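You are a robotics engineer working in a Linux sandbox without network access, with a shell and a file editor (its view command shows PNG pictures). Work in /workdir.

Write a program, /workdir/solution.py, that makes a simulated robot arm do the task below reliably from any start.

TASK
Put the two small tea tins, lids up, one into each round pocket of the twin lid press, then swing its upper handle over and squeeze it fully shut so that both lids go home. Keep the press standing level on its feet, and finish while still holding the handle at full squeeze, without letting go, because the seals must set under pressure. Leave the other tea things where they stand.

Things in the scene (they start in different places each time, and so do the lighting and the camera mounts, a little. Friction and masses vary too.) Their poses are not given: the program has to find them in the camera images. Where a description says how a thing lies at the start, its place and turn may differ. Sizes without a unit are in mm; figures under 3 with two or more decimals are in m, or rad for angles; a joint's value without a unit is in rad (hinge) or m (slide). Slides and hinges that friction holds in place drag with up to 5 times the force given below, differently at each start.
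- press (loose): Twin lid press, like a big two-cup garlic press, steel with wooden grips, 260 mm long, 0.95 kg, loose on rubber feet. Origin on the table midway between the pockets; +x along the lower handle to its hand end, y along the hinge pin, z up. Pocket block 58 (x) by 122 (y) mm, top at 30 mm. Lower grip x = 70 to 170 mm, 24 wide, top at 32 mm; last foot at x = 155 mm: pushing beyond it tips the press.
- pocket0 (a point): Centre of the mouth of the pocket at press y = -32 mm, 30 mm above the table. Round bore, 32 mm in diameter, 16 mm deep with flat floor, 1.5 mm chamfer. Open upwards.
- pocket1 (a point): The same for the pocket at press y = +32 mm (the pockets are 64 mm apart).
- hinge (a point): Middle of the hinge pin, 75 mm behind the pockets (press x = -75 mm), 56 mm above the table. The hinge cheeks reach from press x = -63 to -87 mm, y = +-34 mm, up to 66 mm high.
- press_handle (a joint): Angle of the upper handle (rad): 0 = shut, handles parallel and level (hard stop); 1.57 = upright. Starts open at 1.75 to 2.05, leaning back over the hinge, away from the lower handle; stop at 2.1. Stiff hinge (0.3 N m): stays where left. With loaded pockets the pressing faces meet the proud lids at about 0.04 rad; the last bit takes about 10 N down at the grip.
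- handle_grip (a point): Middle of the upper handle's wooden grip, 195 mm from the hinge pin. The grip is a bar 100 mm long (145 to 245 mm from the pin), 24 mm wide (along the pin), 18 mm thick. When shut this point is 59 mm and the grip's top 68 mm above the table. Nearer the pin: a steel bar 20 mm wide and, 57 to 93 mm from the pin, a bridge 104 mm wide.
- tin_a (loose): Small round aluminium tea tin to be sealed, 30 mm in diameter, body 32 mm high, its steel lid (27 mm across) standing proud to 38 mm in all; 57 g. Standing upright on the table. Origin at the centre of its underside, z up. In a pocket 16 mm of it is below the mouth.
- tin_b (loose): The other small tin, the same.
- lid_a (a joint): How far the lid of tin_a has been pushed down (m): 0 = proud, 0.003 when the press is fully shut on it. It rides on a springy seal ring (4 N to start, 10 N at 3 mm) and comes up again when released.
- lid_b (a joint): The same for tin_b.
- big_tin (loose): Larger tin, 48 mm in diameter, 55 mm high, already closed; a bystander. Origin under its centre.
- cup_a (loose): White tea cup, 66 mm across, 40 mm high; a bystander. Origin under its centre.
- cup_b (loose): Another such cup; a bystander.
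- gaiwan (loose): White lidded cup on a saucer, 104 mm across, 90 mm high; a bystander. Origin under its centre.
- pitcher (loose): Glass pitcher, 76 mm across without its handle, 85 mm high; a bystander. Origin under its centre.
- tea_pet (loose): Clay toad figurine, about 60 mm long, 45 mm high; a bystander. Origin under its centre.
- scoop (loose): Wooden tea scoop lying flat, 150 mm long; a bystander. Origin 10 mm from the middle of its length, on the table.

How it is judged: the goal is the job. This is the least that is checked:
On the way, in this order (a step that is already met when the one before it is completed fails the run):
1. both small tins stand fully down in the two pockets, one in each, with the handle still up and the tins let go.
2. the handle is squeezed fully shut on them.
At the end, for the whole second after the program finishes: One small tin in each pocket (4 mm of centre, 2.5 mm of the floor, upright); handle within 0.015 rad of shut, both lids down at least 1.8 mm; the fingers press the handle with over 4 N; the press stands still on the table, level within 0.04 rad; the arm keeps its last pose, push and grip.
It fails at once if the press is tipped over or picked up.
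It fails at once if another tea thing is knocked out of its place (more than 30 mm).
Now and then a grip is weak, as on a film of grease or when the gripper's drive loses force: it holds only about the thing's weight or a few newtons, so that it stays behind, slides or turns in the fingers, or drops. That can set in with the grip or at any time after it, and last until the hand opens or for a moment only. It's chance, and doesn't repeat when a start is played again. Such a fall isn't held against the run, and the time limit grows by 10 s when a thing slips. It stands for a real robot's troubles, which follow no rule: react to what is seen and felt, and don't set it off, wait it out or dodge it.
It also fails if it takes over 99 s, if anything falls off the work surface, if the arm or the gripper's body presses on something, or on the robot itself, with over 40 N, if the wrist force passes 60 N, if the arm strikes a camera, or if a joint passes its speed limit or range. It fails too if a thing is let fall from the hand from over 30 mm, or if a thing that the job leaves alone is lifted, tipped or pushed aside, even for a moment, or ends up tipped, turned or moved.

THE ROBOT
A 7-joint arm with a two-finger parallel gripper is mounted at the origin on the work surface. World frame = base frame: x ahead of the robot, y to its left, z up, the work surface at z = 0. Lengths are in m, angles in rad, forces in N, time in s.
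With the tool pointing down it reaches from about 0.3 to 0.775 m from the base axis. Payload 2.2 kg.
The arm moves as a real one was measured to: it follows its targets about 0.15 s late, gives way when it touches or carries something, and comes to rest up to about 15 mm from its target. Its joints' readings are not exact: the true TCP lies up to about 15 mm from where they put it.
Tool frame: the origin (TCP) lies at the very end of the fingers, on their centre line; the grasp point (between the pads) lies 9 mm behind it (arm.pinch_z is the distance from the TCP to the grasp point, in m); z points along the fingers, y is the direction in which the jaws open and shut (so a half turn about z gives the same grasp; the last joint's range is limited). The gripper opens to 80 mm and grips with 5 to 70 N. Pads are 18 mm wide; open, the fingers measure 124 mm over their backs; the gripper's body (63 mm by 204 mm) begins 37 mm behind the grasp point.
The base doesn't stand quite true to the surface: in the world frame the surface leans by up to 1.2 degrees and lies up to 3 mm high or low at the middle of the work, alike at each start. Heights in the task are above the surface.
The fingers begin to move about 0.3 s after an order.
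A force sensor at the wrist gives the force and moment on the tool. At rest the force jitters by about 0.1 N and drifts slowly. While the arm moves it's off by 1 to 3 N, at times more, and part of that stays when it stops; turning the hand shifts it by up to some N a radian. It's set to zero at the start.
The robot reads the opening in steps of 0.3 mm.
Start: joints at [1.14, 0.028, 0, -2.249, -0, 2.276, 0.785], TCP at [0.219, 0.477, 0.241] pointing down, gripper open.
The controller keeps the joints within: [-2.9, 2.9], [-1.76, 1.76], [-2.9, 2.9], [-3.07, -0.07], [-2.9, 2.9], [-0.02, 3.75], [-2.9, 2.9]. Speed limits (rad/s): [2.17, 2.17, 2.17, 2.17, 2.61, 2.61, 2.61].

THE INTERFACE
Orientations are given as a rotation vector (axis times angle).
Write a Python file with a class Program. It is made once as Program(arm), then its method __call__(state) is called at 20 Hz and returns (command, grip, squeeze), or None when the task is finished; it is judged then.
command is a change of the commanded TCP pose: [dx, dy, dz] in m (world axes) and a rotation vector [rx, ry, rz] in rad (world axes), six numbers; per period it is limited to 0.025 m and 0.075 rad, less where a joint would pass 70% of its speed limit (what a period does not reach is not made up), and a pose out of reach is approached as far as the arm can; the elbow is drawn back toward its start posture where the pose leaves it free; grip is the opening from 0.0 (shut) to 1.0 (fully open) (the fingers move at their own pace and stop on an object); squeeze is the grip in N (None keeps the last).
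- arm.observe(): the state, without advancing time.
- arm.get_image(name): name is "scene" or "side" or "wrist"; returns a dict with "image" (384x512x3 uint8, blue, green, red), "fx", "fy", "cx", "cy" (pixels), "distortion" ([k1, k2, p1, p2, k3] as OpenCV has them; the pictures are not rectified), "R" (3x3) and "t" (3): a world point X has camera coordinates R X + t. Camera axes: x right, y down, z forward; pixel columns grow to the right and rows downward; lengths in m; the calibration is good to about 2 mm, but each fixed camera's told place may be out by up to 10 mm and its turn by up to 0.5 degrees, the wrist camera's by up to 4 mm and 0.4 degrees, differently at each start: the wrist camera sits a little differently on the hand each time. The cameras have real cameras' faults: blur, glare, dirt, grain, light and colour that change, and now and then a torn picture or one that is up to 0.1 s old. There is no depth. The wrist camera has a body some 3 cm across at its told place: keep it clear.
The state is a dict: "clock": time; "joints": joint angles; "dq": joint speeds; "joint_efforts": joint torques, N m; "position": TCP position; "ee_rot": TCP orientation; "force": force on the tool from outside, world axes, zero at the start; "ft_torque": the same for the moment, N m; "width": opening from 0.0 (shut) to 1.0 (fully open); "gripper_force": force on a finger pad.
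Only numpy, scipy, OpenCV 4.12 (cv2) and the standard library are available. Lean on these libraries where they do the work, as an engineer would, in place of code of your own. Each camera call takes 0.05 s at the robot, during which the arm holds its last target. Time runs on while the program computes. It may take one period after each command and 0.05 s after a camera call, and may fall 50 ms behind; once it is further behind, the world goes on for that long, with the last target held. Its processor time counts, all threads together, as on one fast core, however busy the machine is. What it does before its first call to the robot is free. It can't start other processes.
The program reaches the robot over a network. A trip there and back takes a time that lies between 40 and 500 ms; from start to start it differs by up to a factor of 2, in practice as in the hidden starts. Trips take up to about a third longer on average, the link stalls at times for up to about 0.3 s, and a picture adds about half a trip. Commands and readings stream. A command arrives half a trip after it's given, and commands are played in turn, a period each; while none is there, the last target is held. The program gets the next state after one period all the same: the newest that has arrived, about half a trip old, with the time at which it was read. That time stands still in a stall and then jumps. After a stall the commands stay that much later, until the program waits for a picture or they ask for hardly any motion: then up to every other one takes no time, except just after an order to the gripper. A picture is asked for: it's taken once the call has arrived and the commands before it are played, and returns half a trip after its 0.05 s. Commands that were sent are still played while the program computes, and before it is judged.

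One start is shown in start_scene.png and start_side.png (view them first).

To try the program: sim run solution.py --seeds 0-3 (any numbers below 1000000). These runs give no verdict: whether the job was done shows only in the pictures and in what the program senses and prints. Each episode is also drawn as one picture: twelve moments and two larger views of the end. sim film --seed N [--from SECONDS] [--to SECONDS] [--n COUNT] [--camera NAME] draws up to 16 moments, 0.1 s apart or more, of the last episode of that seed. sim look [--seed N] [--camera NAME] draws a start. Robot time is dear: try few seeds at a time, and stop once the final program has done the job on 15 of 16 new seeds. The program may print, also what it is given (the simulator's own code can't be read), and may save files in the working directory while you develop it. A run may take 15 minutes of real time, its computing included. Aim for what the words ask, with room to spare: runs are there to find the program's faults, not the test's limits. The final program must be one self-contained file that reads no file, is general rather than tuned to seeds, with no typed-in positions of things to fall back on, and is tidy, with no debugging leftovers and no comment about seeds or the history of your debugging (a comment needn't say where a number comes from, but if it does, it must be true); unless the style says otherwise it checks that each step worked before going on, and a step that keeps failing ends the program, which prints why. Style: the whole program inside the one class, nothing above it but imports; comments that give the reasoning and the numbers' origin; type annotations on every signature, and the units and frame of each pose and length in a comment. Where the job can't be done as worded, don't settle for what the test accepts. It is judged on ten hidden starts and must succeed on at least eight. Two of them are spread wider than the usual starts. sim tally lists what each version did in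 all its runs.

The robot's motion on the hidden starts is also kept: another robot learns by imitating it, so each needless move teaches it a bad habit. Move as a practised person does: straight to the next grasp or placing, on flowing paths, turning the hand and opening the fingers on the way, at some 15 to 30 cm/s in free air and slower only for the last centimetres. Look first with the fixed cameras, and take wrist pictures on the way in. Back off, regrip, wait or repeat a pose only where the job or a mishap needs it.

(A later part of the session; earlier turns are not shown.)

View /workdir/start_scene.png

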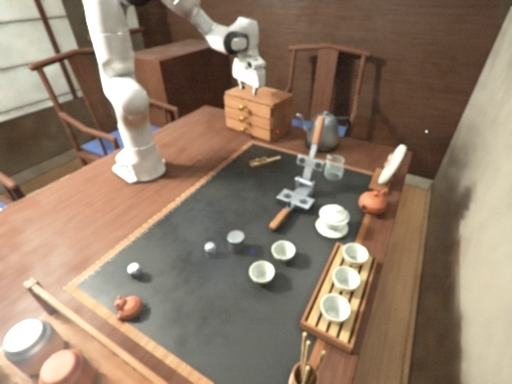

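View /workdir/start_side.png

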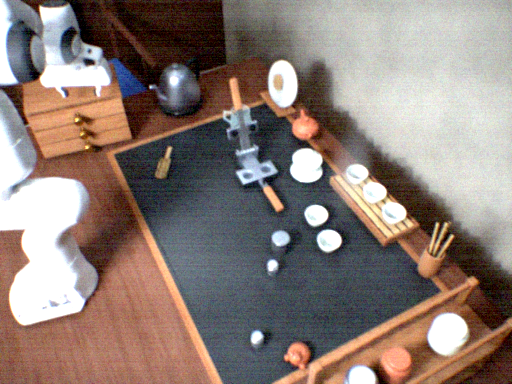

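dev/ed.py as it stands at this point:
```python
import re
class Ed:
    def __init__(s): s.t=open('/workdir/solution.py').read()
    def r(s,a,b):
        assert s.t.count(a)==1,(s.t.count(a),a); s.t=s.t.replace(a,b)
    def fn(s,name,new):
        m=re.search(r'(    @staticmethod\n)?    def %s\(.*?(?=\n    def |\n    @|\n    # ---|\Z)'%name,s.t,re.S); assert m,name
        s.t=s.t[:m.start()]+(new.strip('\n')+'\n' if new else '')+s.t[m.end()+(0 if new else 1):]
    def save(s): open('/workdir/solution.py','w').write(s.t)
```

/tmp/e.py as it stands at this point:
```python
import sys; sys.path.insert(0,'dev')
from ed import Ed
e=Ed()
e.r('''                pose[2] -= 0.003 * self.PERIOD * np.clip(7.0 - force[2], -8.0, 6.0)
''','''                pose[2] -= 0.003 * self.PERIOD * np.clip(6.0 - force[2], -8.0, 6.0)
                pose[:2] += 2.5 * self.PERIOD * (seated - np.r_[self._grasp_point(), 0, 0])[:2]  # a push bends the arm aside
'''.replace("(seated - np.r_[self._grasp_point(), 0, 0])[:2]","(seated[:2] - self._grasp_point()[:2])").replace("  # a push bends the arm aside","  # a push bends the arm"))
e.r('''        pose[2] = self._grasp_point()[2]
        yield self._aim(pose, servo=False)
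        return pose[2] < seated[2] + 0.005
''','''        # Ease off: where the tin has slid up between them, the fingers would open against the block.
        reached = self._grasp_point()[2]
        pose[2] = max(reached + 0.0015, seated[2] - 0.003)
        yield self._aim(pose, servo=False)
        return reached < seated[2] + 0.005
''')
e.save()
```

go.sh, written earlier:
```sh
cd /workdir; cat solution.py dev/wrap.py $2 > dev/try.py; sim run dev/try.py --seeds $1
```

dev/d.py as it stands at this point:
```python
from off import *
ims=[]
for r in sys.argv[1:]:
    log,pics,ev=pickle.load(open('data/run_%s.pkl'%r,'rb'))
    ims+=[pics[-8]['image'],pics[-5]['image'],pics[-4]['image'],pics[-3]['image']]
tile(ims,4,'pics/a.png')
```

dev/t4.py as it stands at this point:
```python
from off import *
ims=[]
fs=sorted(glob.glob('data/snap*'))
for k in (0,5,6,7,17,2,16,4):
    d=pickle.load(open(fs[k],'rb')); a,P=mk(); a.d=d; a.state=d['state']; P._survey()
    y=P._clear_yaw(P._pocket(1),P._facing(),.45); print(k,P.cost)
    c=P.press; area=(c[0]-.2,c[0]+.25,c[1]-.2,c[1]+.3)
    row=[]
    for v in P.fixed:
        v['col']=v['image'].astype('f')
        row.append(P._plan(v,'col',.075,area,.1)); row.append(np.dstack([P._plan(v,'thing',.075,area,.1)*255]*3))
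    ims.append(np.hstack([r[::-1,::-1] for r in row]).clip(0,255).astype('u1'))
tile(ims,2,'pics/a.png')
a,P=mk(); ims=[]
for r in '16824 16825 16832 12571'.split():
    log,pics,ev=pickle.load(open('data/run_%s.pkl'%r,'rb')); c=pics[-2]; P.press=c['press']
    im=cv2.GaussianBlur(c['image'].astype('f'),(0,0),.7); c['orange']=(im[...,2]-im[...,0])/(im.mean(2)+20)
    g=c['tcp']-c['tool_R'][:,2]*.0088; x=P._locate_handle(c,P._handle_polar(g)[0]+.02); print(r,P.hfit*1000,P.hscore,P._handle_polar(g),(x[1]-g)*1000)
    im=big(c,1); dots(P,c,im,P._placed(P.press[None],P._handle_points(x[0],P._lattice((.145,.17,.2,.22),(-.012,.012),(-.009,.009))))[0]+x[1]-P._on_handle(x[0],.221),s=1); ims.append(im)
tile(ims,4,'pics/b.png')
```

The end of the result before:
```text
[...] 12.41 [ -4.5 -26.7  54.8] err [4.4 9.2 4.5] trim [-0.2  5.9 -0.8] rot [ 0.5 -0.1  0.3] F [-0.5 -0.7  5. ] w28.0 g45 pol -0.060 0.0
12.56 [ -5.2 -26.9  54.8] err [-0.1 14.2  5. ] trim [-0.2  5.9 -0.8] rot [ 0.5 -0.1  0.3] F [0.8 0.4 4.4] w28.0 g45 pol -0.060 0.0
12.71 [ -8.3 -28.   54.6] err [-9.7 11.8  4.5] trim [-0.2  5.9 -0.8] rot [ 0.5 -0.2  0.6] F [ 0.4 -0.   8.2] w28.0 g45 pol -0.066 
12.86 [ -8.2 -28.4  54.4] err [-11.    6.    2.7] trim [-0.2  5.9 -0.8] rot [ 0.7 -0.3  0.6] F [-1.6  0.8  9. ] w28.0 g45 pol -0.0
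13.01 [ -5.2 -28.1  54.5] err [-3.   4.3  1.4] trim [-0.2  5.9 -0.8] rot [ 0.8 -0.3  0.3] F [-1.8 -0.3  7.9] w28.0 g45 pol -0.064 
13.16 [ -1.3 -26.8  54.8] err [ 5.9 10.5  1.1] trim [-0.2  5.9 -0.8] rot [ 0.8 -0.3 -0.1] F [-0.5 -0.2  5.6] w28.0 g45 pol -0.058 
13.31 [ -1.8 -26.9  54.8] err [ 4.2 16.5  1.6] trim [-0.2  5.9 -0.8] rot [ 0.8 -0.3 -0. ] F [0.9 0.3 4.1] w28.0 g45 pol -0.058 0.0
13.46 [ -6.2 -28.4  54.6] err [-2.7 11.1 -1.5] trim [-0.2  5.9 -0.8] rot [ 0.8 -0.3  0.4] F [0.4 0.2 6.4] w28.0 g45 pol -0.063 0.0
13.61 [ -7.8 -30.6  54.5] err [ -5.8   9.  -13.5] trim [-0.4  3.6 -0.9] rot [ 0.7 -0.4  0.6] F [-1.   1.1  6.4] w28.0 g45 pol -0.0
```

```bash
cd /workdir; cat > /tmp/e.py <<'E'
import sys; sys.path.insert(0,'dev')
from ed import Ed
e=Ed()
e.r("if short > 0.005 and (force[2] > 3.0 or (worked and short > 0.008)):","if short > 0.005 and force[2] > 2.5:")
e.r("np.clip(6.0 - force[2], -8.0, 6.0)","max(6.0 - force[2], -8.0)")
e.r("            elif short > self.POCKET_DEPTH and pose[2] < mouth + 0.005 and","            elif short > self.POCKET_DEPTH and pose[2] < mouth + 0.005 and")
e.r("or worked > 2.0 or","or worked > 2.2 or")
e.save()
E
python3 /tmp/e.py; bash dev/go.sh 108 dev/bias.py | grep -v "_locate_tin\|_pick\|_is_seated\|_block\|held"
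```

```text
seed 108: ran (41.92 s, 0.53 s of it while the program computed)
  peaks (forces smoothed over 0.04 s; joint_speed as a share of its limit): {'wrist_N': 33.58, 'joint_speed': 0.5}
  printed:
    0.6 _survey (([ 667.5 -267.5    0. ] [ 535. -330.    0.]) 1.910) 
    log 13798
    offset [-2.32547768  1.16282137  0.        ]
    14.4 _insert True [-1.8 -3.7 -4.5] T4.9
    15.2 _locate_seated_tin ([444.9  88.5  51.2] 0.618) [  0.3 -32.6  -2.7]
    offset [ 0.42840932 -2.56446202  0.        ]
    25.9 _insert False [-2.7  1.1 13.9] T3.9
    offset [1.82123896 1.85555616 0.        ]
    29.8 _insert True [ 1.4 -0.4 -0.2] T2.8
    30.5 _locate_seated_tin ([503.9  58.9  51.6] 0.568) [ 0.6 33.  -0.9]
    33.2 _locate_handle ([528.7 188.2 266.5] 0.443) polar(1.794 0.216)
    38.5 _swing True polar (0.147 0.222) F[ 1.6 -6.8  5.8] gap 22.9
    40.0 _bear_down True polar (-0.061 0.224) F[-9.5 -1.1 32. ] gap 22.6
seed 108 drawn, picture: /workdir/pics/film_76_108.png
1 run
```

```bash
cd /workdir; md5sum solution.py; sim run solution.py --seeds 200-207
```

```text
70bc8e5c8185d7dad29b37f2b23ad777  solution.py
seed 200: ran (33.85 s, 0.41 s of it while the program computed)
  peaks (forces smoothed over 0.04 s; joint_speed as a share of its limit): {'wrist_N': 32.47, 'joint_speed': 0.33}
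  printed:
    Both tins are in, and the handle is held shut with 30 N.
seed 201: ran (35.87 s, 0.43 s of it while the program computed)
  peaks (forces smoothed over 0.04 s; joint_speed as a share of its limit): {'wrist_N': 29.5, 'joint_speed': 0.39}
  printed:
    Both tins are in, and the handle is held shut with 27 N.
seed 202: ran (33.67 s, 0.41 s of it while the program computed)
  peaks (forces smoothed over 0.04 s; joint_speed as a share of its limit): {'wrist_N': 28.19, 'joint_speed': 0.38}
  printed:
    Both tins are in, and the handle is held shut with 26 N.
seed 203: ran (33.36 s, 0.48 s of it while the program computed)
  peaks (forces smoothed over 0.04 s; joint_speed as a share of its limit): {'wrist_N': 27.43, 'joint_speed': 0.29}
  printed:
    Both tins are in, and the handle is held shut with 26 N.
seed 204: ran (35.51 s, 0.4 s of it while the program computed)
  peaks (forces smoothed over 0.04 s; joint_speed as a share of its limit): {'wrist_N': 30.43, 'joint_speed': 0.43}
  printed:
    Both tins are in, and the handle is held shut with 27 N.
seed 205: ran (33.57 s, 0.33 s of it while the program computed)
  peaks (forces smoothed over 0.04 s; joint_speed as a share of its limit): {'wrist_N': 27.72, 'joint_speed': 0.34}
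  printed:
    Both tins are in, and the handle is held shut with 26 N.
seed 206: ran (34.22 s, 0.38 s of it while the program computed)
  peaks (forces smoothed over 0.04 s; joint_speed as a share of its limit): {'wrist_N': 29.46, 'joint_speed': 0.46}
  printed:
    Both tins are in, and the handle is held shut with 27 N.
seed 207: ran (32.72 s, 0.48 s of it while the program computed)
  peaks (forces smoothed over 0.04 s; joint_speed as a share of its limit): {'wrist_N': 30.7, 'joint_speed': 0.43}
  printed:
    Both tins are in, and the handle is held shut with 29 N.
seed 200 drawn, picture: /workdir/pics/film_84_200.png
seed 201 drawn, picture: /workdir/pics/film_84_201.png
seed 202 drawn, picture: /workdir/pics/film_84_202.png
seed 203 drawn, picture: /workdir/pics/film_84_203.png
seed 204 drawn, picture: /workdir/pics/film_84_204.png
seed 205 drawn, picture: /workdir/pics/film_84_205.png
seed 206 drawn, picture: /workdir/pics/film_84_206.png
seed 207 drawn, picture: /workdir/pics/film_84_207.png
8 run
```

```bash
cd /workdir; sim run solution.py --seeds 208-215
```

```text
seed 208: ran (32.34 s, 0.48 s of it while the program computed)
  peaks (forces smoothed over 0.04 s; joint_speed as a share of its limit): {'wrist_N': 31.42, 'joint_speed': 0.29}
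  printed:
    Both tins are in, and the handle is held shut with 29 N.
seed 209: ran (32.24 s, 0.41 s of it while the program computed)
  peaks (forces smoothed over 0.04 s; joint_speed as a share of its limit): {'wrist_N': 28.05, 'joint_speed': 0.36}
  printed:
    Both tins are in, and the handle is held shut with 26 N.
seed 210: ran (35.29 s, 0.42 s of it while the program computed)
  peaks (forces smoothed over 0.04 s; joint_speed as a share of its limit): {'wrist_N': 27.0, 'joint_speed': 0.39}
  printed:
    Both tins are in, and the handle is held shut with 26 N.
seed 211: ran (32.96 s, 0.35 s of it while the program computed)
  peaks (forces smoothed over 0.04 s; joint_speed as a share of its limit): {'wrist_N': 27.94, 'joint_speed': 0.37}
  printed:
    Both tins are in, and the handle is held shut with 26 N.
seed 212: ran (42.7 s, 0.91 s of it while the program computed)
  peaks (forces smoothed over 0.04 s; joint_speed as a share of its limit): {'wrist_N': 28.02, 'joint_speed': 0.35}
  printed:
    The tin slipped or is not seated; looking for it.
    The tin slipped or is not seated; looking for it.
    Both tins are in, and the handle is held shut with 26 N.
seed 213: ran (35.95 s, 0.45 s of it while the program computed)
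  peaks (forces smoothed over 0.04 s; joint_speed as a share of its limit): {'wrist_N': 27.25, 'joint_speed': 0.38}
  printed:
    Both tins are in, and the handle is held shut with 25 N.
seed 214: ran (32.95 s, 0.39 s of it while the program computed)
  peaks (forces smoothed over 0.04 s; joint_speed as a share of its limit): {'wrist_N': 28.57, 'joint_speed': 0.35}
  printed:
    Both tins are in, and the handle is held shut with 26 N.
seed 215: ran (32.53 s, 0.36 s of it while the program computed)
  peaks (forces smoothed over 0.04 s; joint_speed as a share of its limit): {'wrist_N': 30.36, 'joint_speed': 0.43}
  printed:
    Both tins are in, and the handle is held shut with 28 N.
seed 208 drawn, picture: /workdir/pics/film_92_208.png
seed 209 drawn, picture: /workdir/pics/film_92_209.png
seed 210 drawn, picture: /workdir/pics/film_92_210.png
seed 211 drawn, picture: /workdir/pics/film_92_211.png
seed 212 drawn, picture: /workdir/pics/film_92_212.png
seed 213 drawn, picture: /workdir/pics/film_92_213.png
seed 214 drawn, picture: /workdir/pics/film_92_214.png
seed 215 drawn, picture: /workdir/pics/film_92_215.png
8 run
```

```bash
cd /workdir; cat > dev/ver.py <<'E'
import subprocess,cv2,numpy as np,glob
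T=dict(zip(range(200,216),[33.85,35.87,33.67,33.36,35.51,33.57,34.22,32.72,32.34,32.24,35.29,32.96,42.7,35.95,32.95,32.53]))
def film(s,a,b,n,cam):
    o=subprocess.run(f'sim film --seed {s} --from {a} --to {b} --n {n} --camera {cam}',shell=True,capture_output=True,text=True).stdout
    return cv2.imread(o.split()[-1])
rows=[]
for s,t in T.items():
    w=film(s,t-4.0,t-3.7,2,'wrist'); h=w.shape[0]; W=w.shape[1]
    if s==200: print(w.shape)
    sheet=cv2.imread(glob.glob(f'pics/film_*_{s}.png')[0])
    fw=W//2 if W/2/h>1.2 and W/2/h<1.45 else int(h*4/3)
    a=cv2.resize(w[:,:fw],(333,250)); cv2.putText(a,str(s),(250,240),0,.9,(0,255,255),2)
    f0,f1=sheet[:225,:300],sheet[450:675,900:]
    c=lambda f:cv2.resize(f[50:,20:254],(333,250),interpolation=cv2.INTER_CUBIC)
    rows.append(np.hstack([a,cv2.resize(sheet[675:,:600],(333,250),interpolation=cv2.INTER_AREA),c(f0),c(f1),np.clip(cv2.absdiff(c(f0),c(f1)).astype(int)*2,0,255).astype('u1'),cv2.resize(sheet[675:,600:],(333,250),interpolation=cv2.INTER_AREA)]))
cv2.imwrite('pics/a.png',np.vstack(rows[:8])); cv2.imwrite('pics/b.png',np.vstack(rows[8:]))
E
python3 dev/ver.py; sim film --seed 212 --from 5 --to 33 --n 16 --camera wrist
```

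View /workdir/pics/a.png

View /workdir/pics/b.png

```text
(450, 1200, 3)
picture: /workdir/pics/part_23_212.png
```

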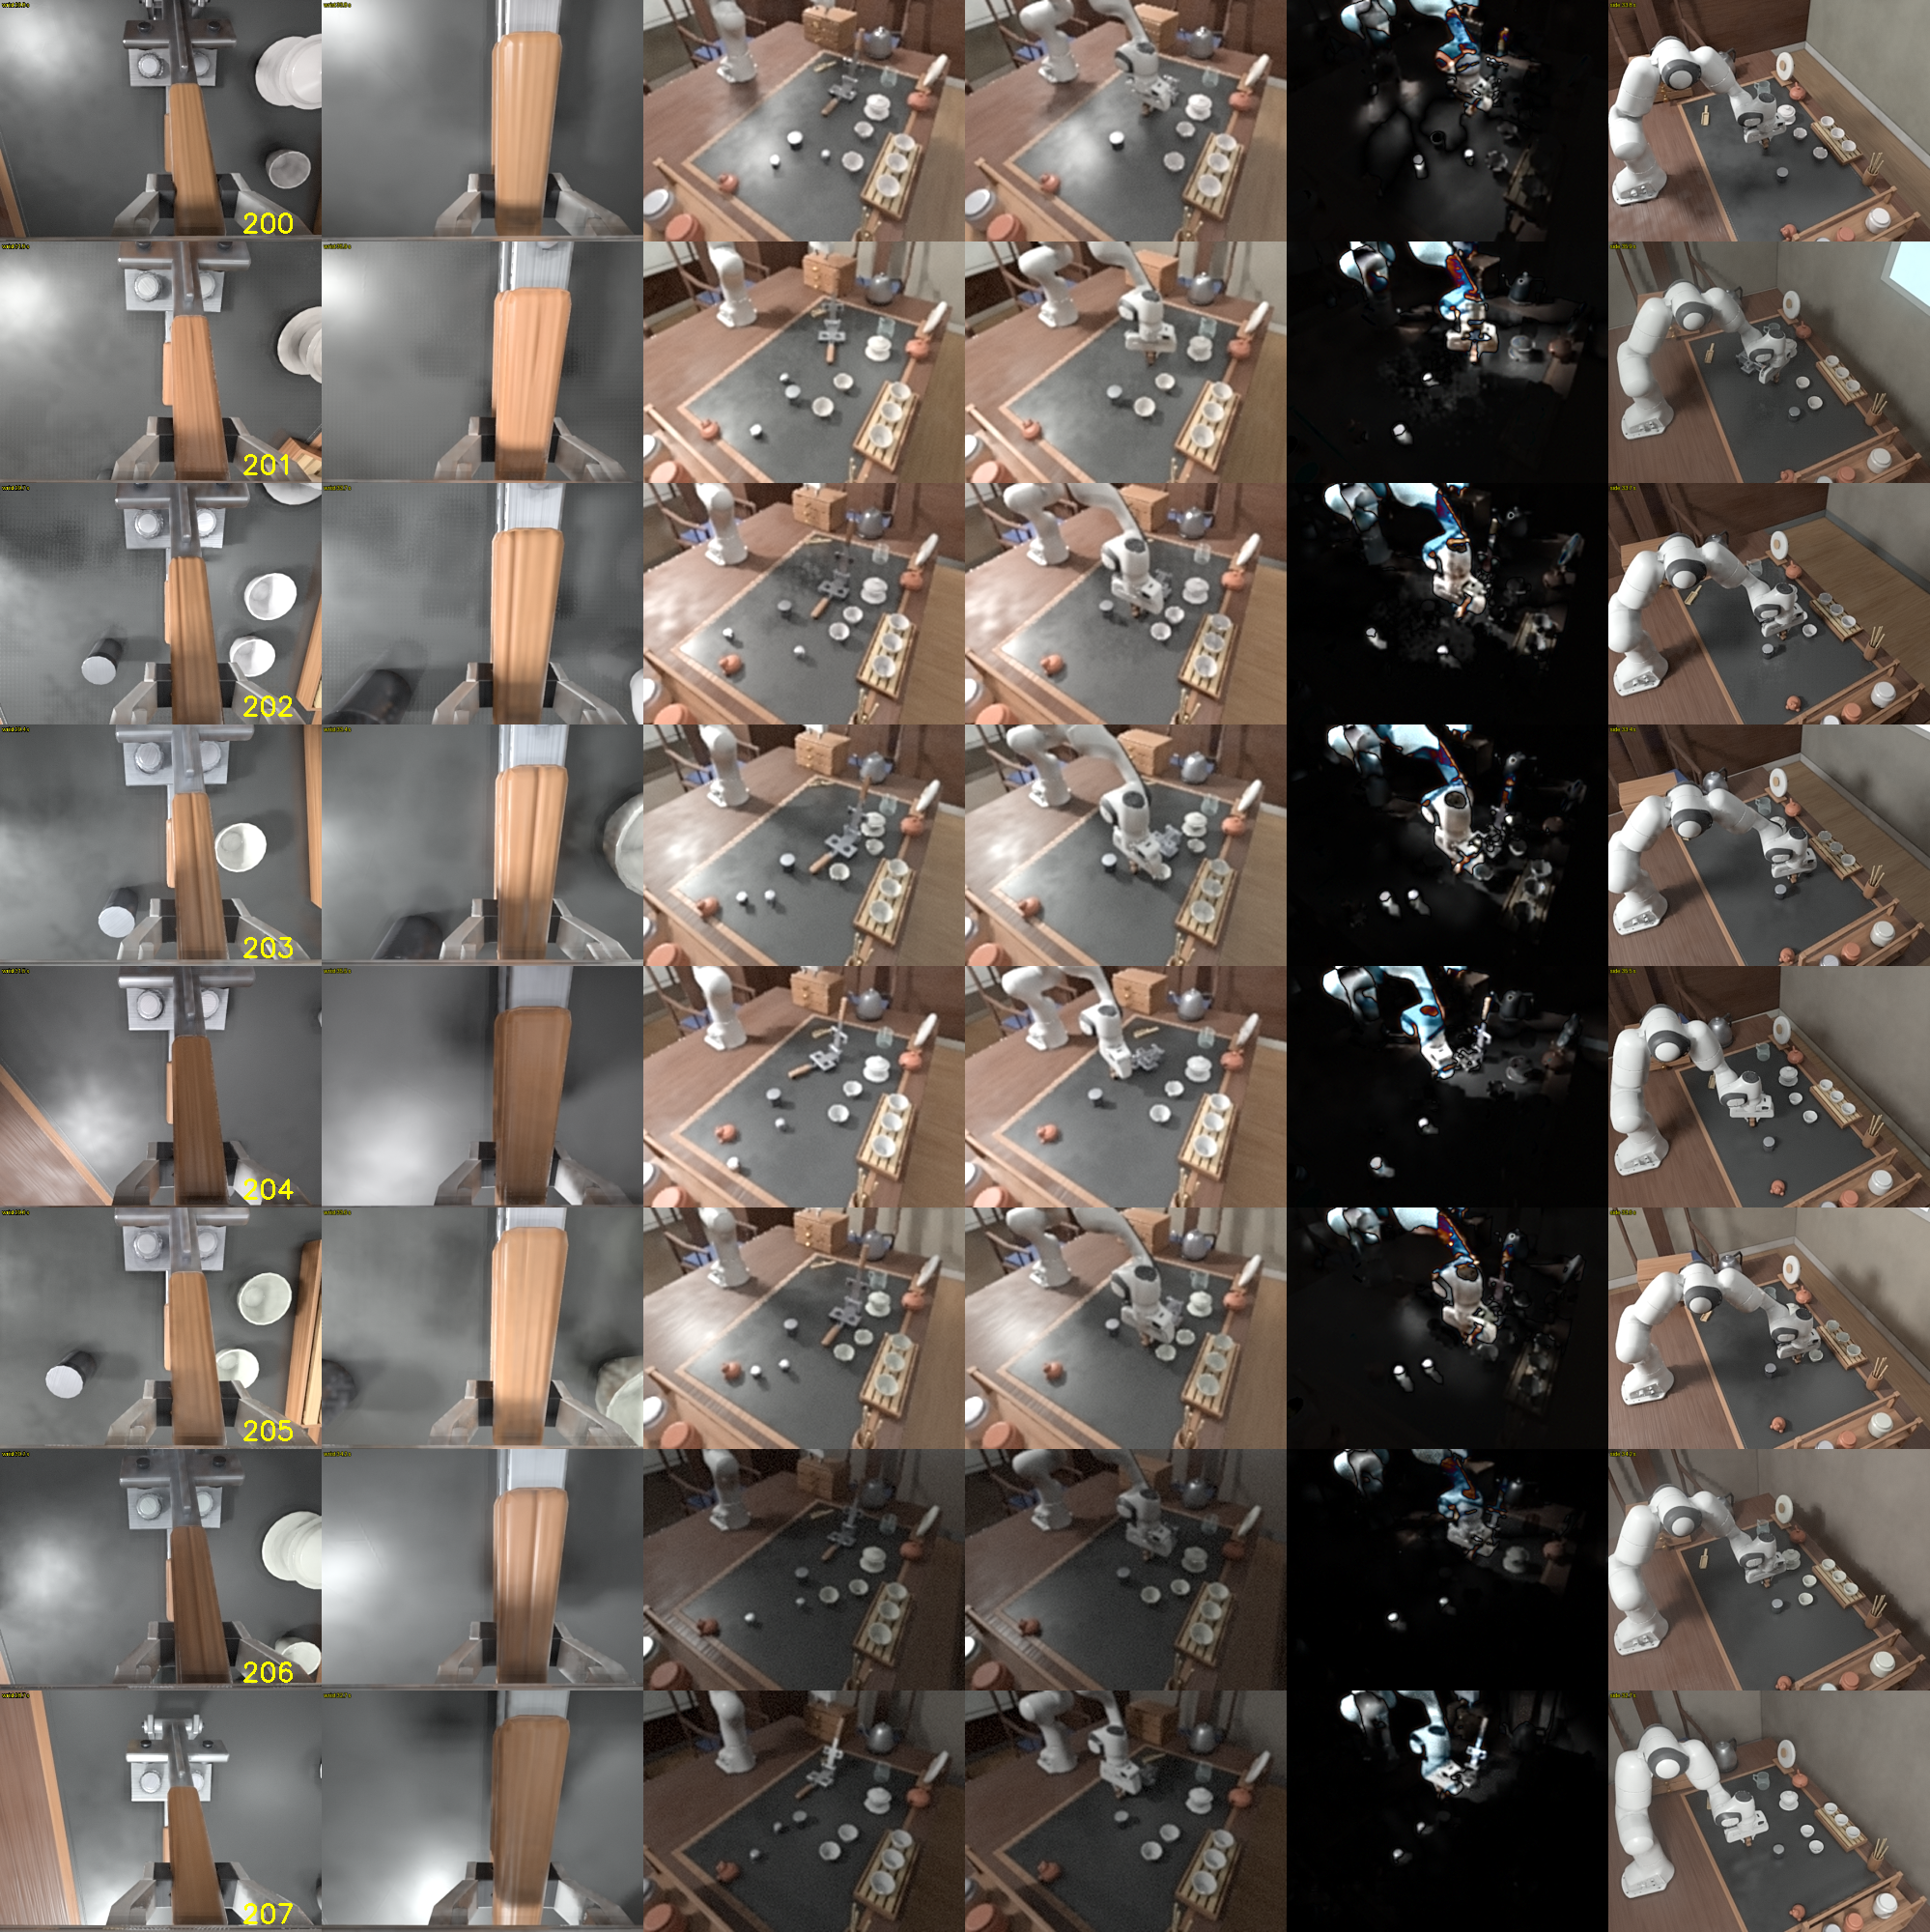

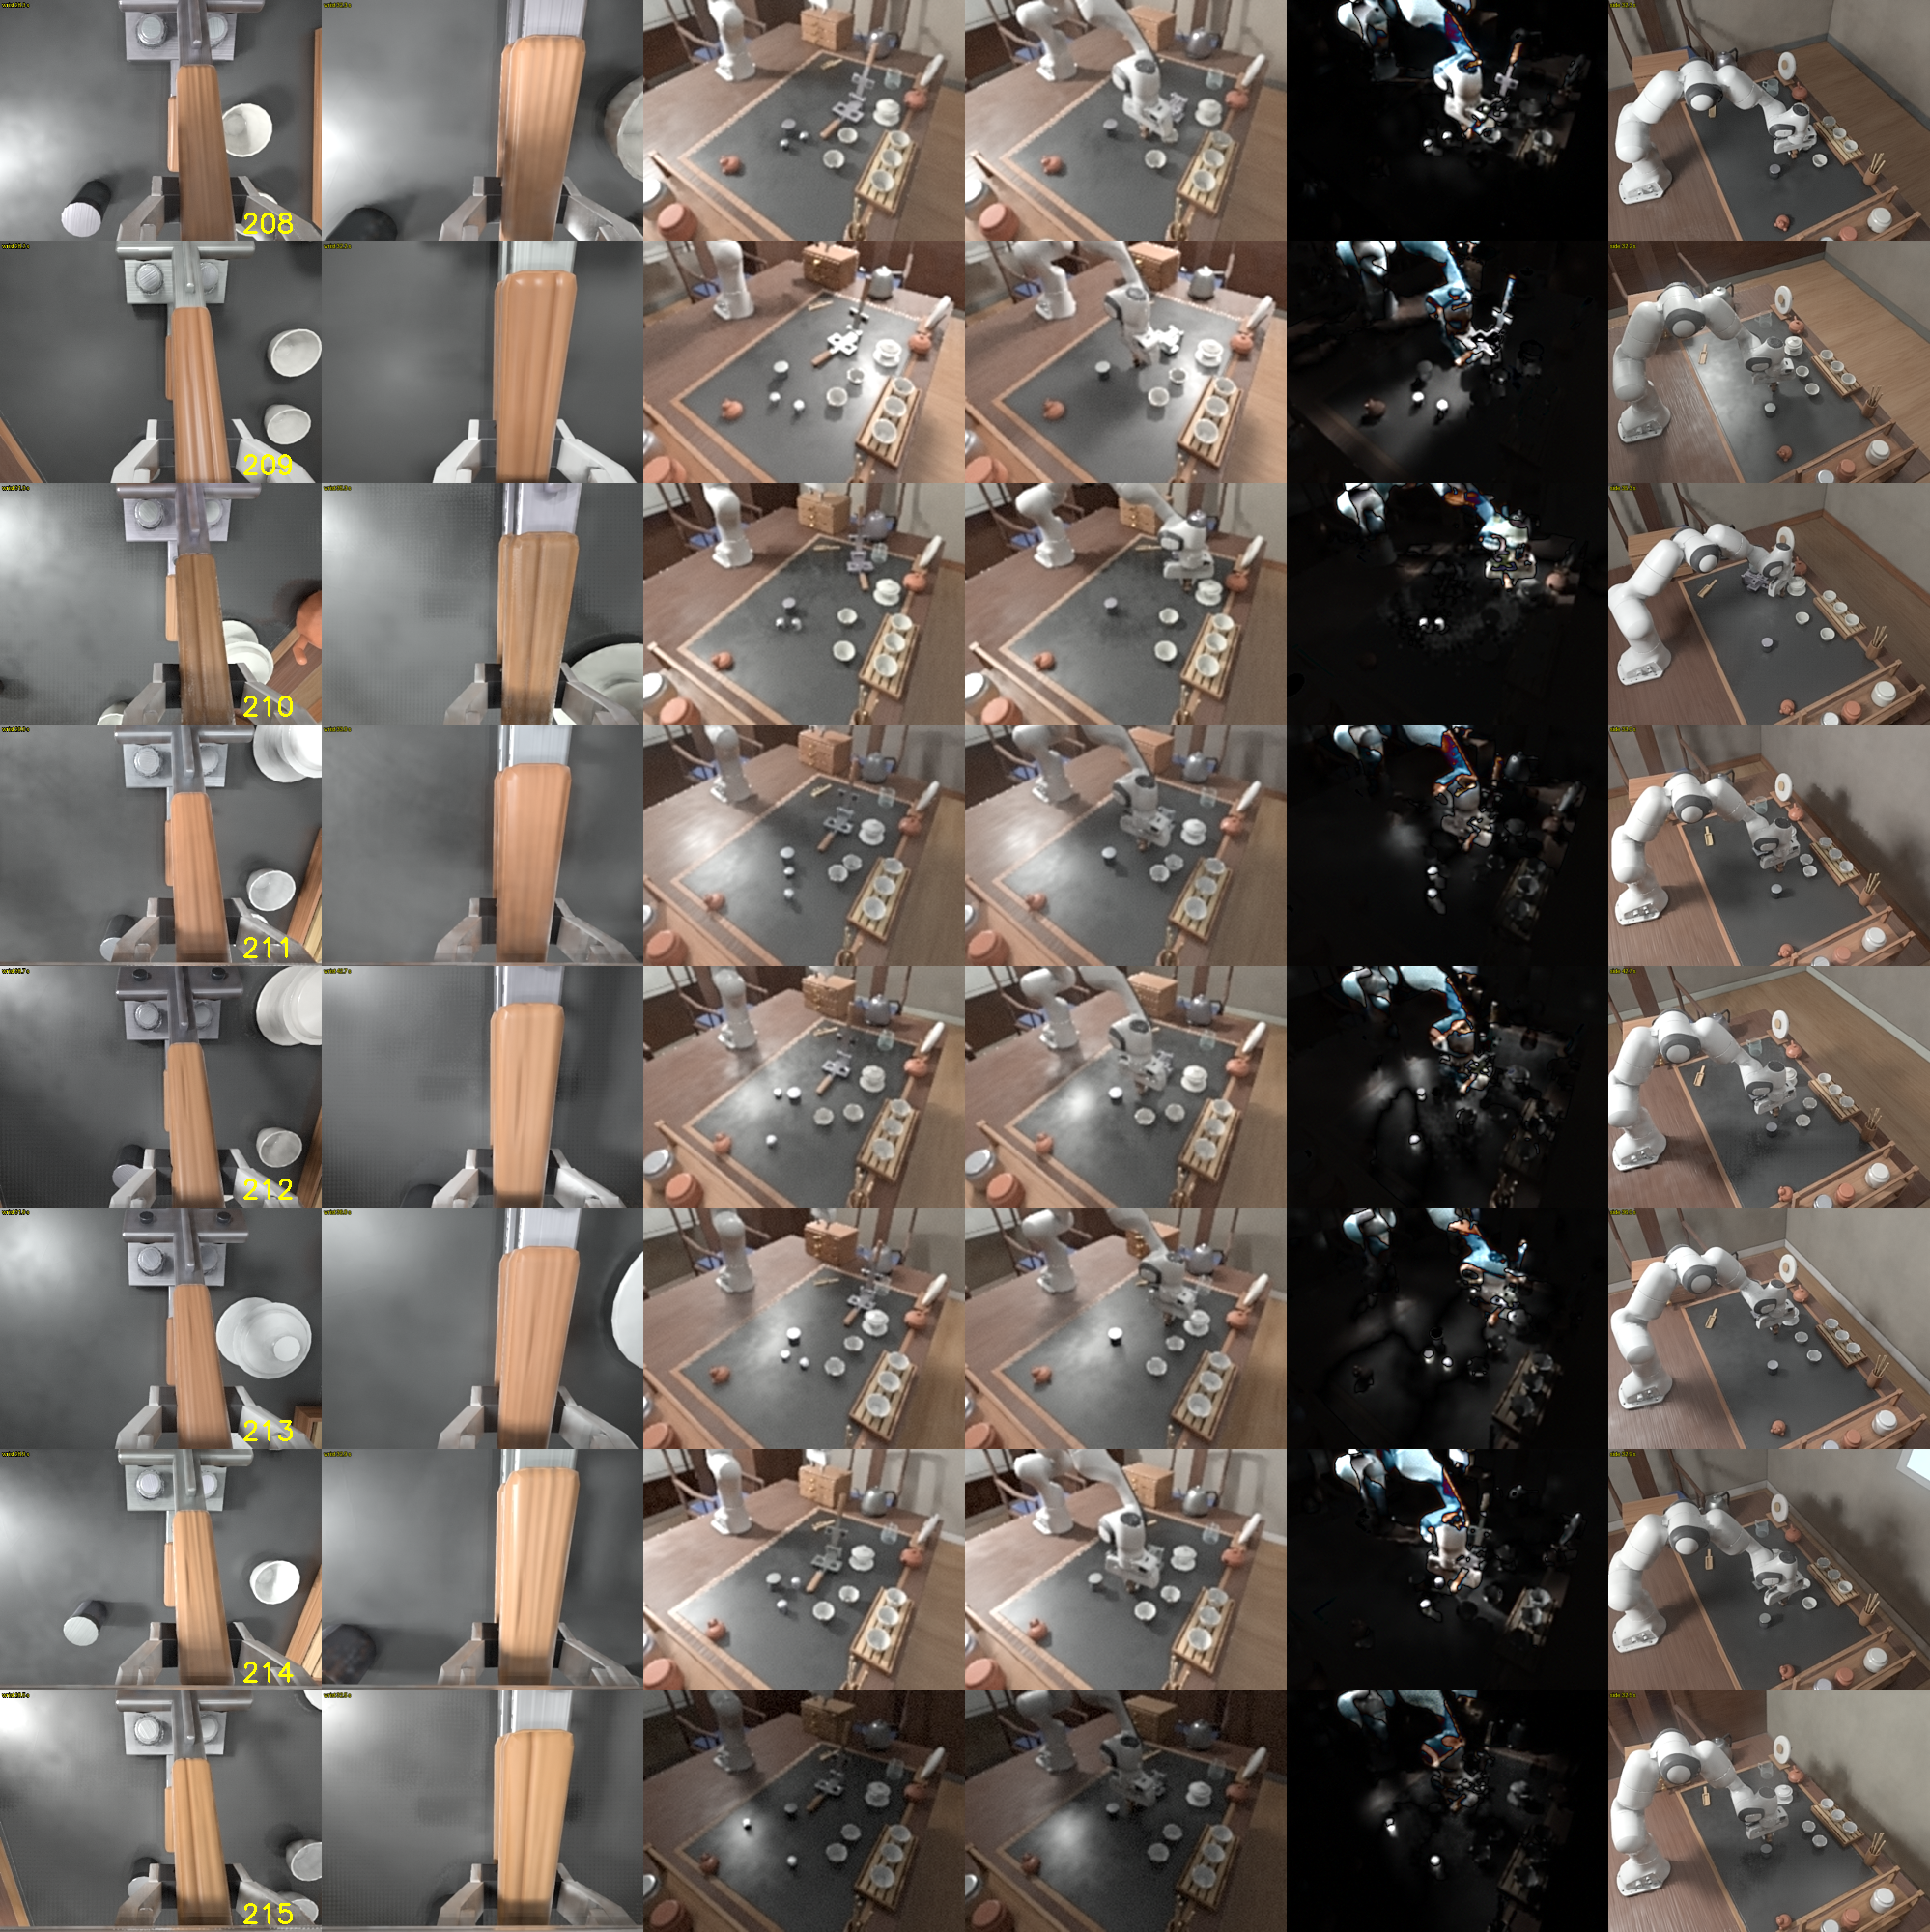

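```bash
cd /workdir; a=$(sim film --seed 210 --from 31.8 --to 35.2 --n 4 --camera scene | awk '{print $NF}'); b=$(sim film --seed 210 --from 32.8 --to 35.2 --n 4 --camera wrist| awk '{print $NF}'); c=$(sim film --seed 213 --from 32.5 --to 35.9 --n 4 --camera scene| awk '{print $NF}'); python3 -c "
import cv2,numpy as np
I=[cv2.imread(f) for f in '$a $b $c'.split()]; print([i.shape for i in I])
def fr(i): 
    return [i[:450,:600],i[:450,600:],i[450:,:600],i[450:,600:]] if i.shape[0]>800 else [cv2.resize(i[:,k*300:k*300+300],(600,450)) for k in range(4)]
z=lambda f:cv2.resize(f[130:330,300:520],(495,450),interpolation=cv2.INTER_CUBIC)
cv2.imwrite('pics/a.png',np.vstack([np.hstack([z(f) for f in fr(I[0])]),np.hstack([f[:,105:] for f in fr(I[1])]),np.hstack([z(f) for f in fr(I[2])])]))"
```

View /workdir/pics/a.png

View /workdir/pics/part_23_212.png

```text
[(900, 1200, 3), (900, 1200, 3), (900, 1200, 3)]
```

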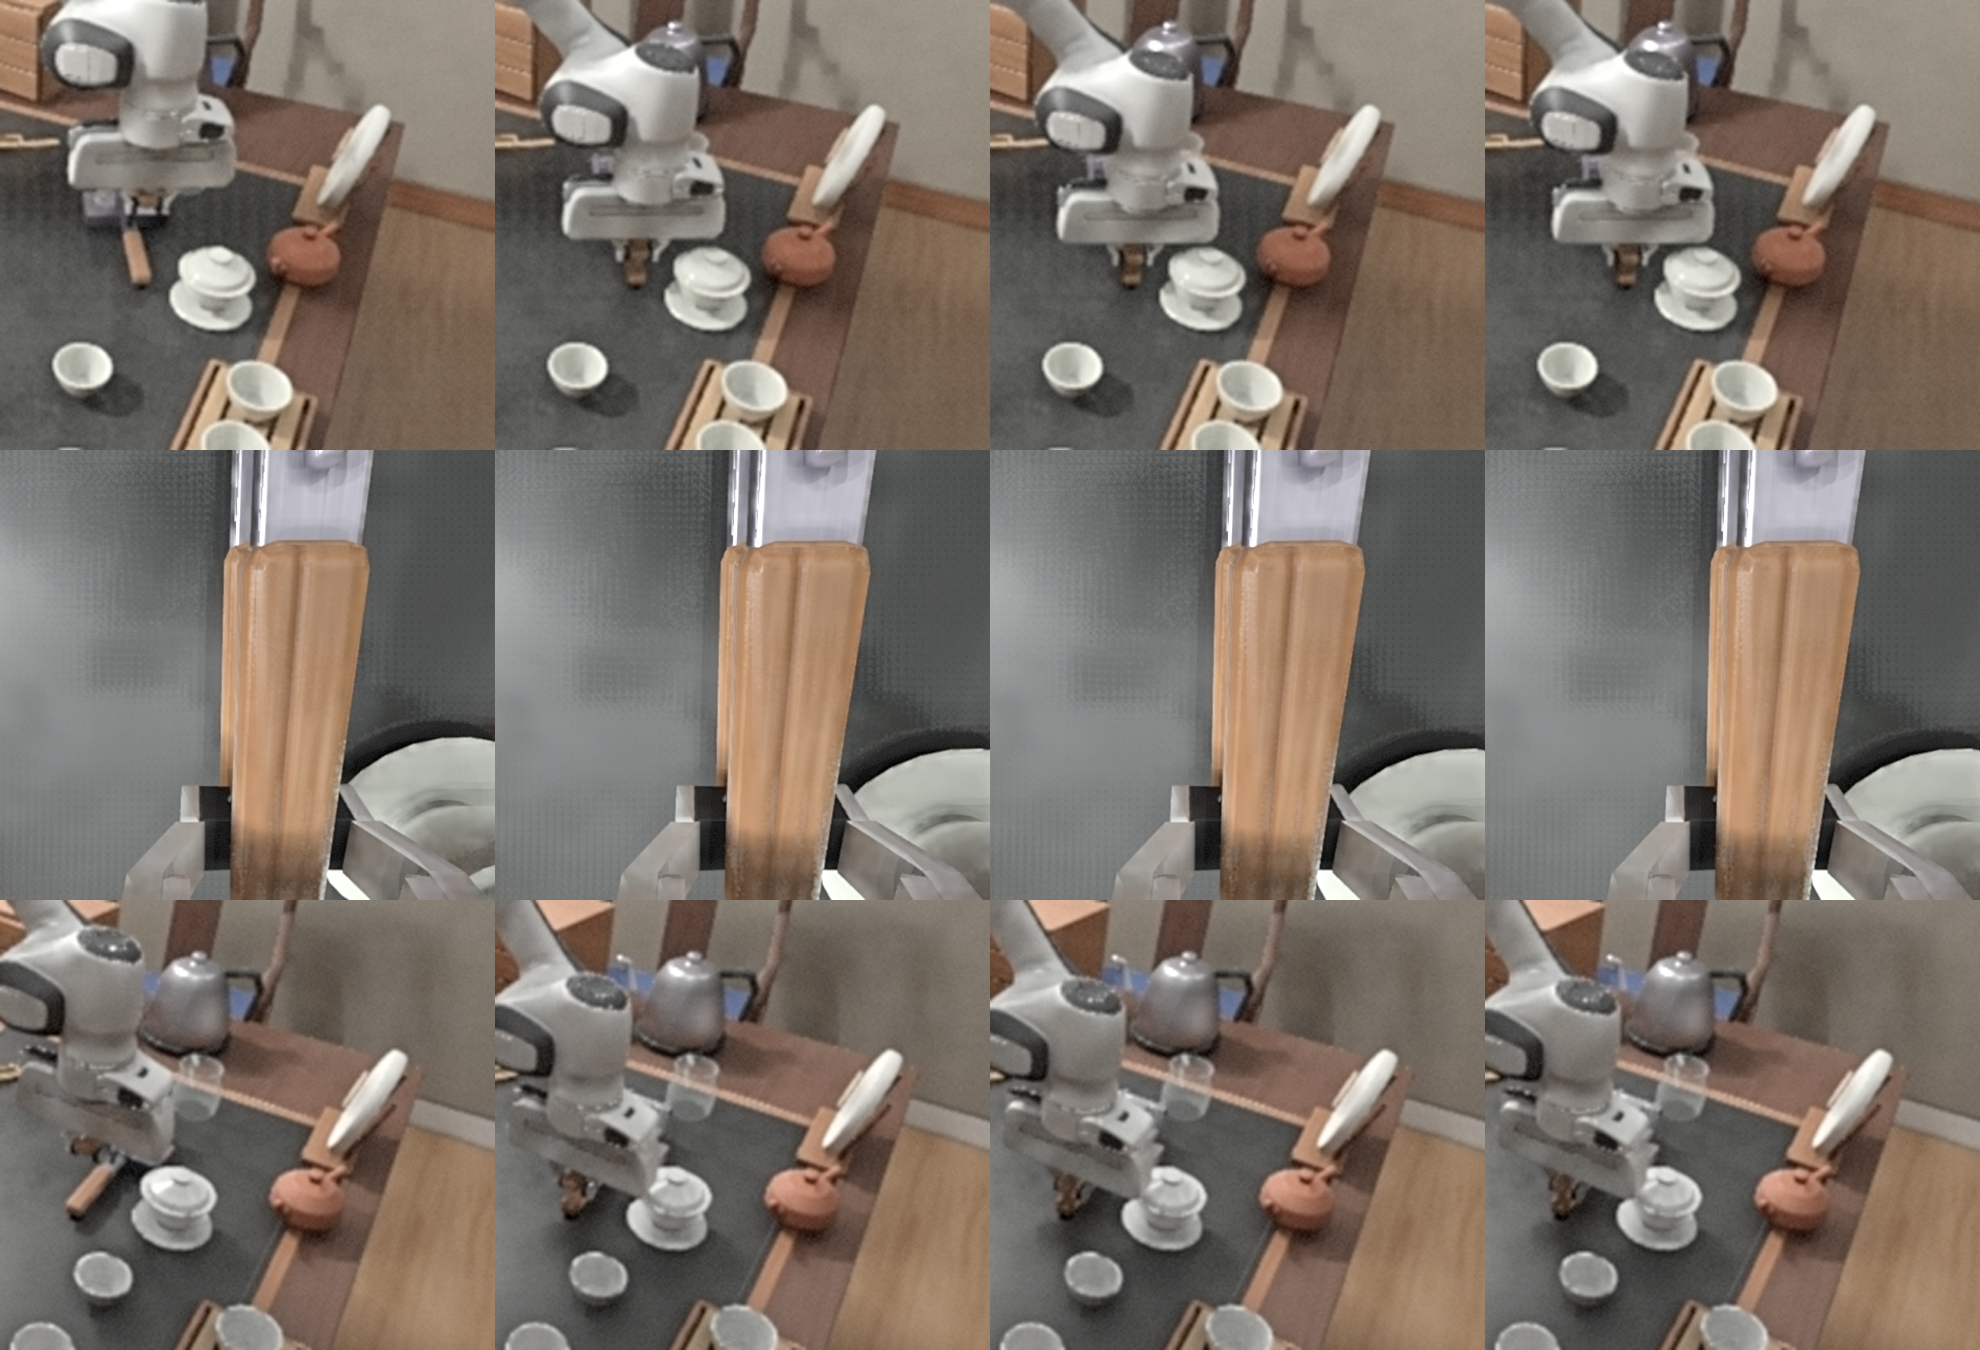

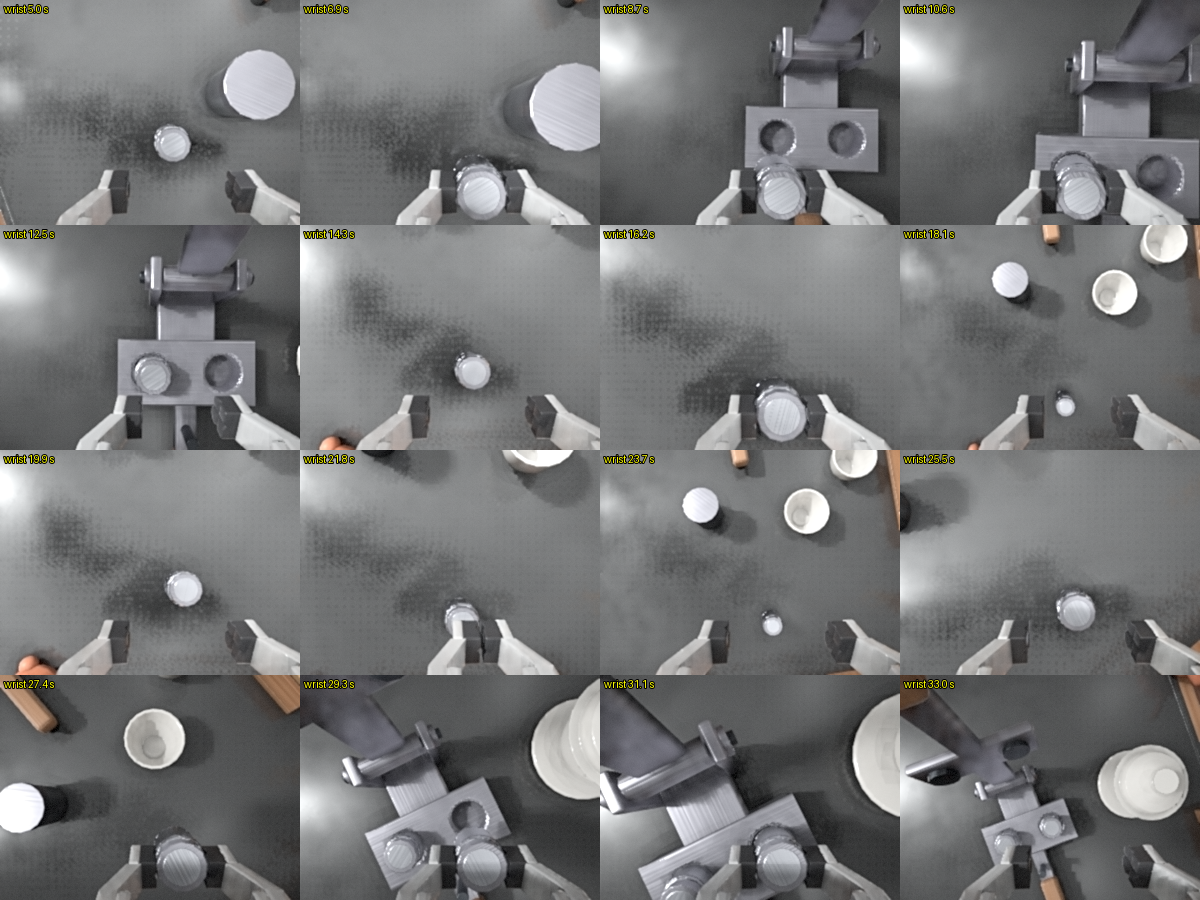

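```bash
cd /workdir; md5sum solution.py; sim tally | tail -30; grep -n -i "seed\|debug\|open(\"\|pickle" solution.py; head -9 solution.py
```

```text
70bc8e5c8185d7dad29b37f2b23ad777  solution.py
versions 1-8: 43 runs
version 9, dev/try.py: 3 runs, on seeds 8-10; peak wrist force 34 N, highest fall 64 mm, largest shift of a thing to be left alone 0 mm
version 10, dev/try.py: 3 runs, on seeds 23-25; peak wrist force 38 N, highest fall 0 mm, largest shift of a thing to be left alone 0 mm
version 11, dev/try.py: 3 runs, on seeds 9-10,12; peak wrist force 29 N, highest fall 57 mm, largest shift of a thing to be left alone 0 mm
version 12, dev/try.py: 3 runs, on seeds 9-10,12; peak wrist force 32 N, highest fall 58 mm, largest shift of a thing to be left alone 3 mm
version 13, dev/try.py: 1 runs, on seeds 23; peak wrist force 36 N, highest fall 0 mm, largest shift of a thing to be left alone 0 mm
version 14, dev/try.py: 3 runs, on seeds 26-28; peak wrist force 30 N, highest fall 7 mm, largest shift of a thing to be left alone 0 mm
version 15, solution.py: 8 runs, on seeds 100-107; peak wrist force 35 N, highest fall 1 mm, largest shift of a thing to be left alone 0 mm
version 16, dev/try.py: 2 runs, on seeds 100,103; peak wrist force 27 N, highest fall 0 mm, largest shift of a thing to be left alone 0 mm
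version 17, dev/try.py: 4 runs, on seeds 108-111; peak wrist force 32 N, highest fall 1 mm, largest shift of a thing to be left alone 0 mm
version 18, dev/try.py: 2 runs, on seeds 108,110; peak wrist force 30 N, highest fall 0 mm, largest shift of a thing to be left alone 0 mm
version 19, dev/try.py: 1 runs, on seeds 108; peak wrist force 34 N, highest fall 0 mm, largest shift of a thing to be left alone 0 mm
version 20, solution.py as it stands: 16 runs, on seeds 200-215; peak wrist force 32 N, highest fall 1 mm, largest shift of a thing to be left alone 0 mm
from typing import Any, Callable, Generator, Optional, Sequence

import cv2
import numpy as np
from scipy.interpolate import BSpline, interp1d
from scipy.spatial.transform import Rotation


class Program:
```

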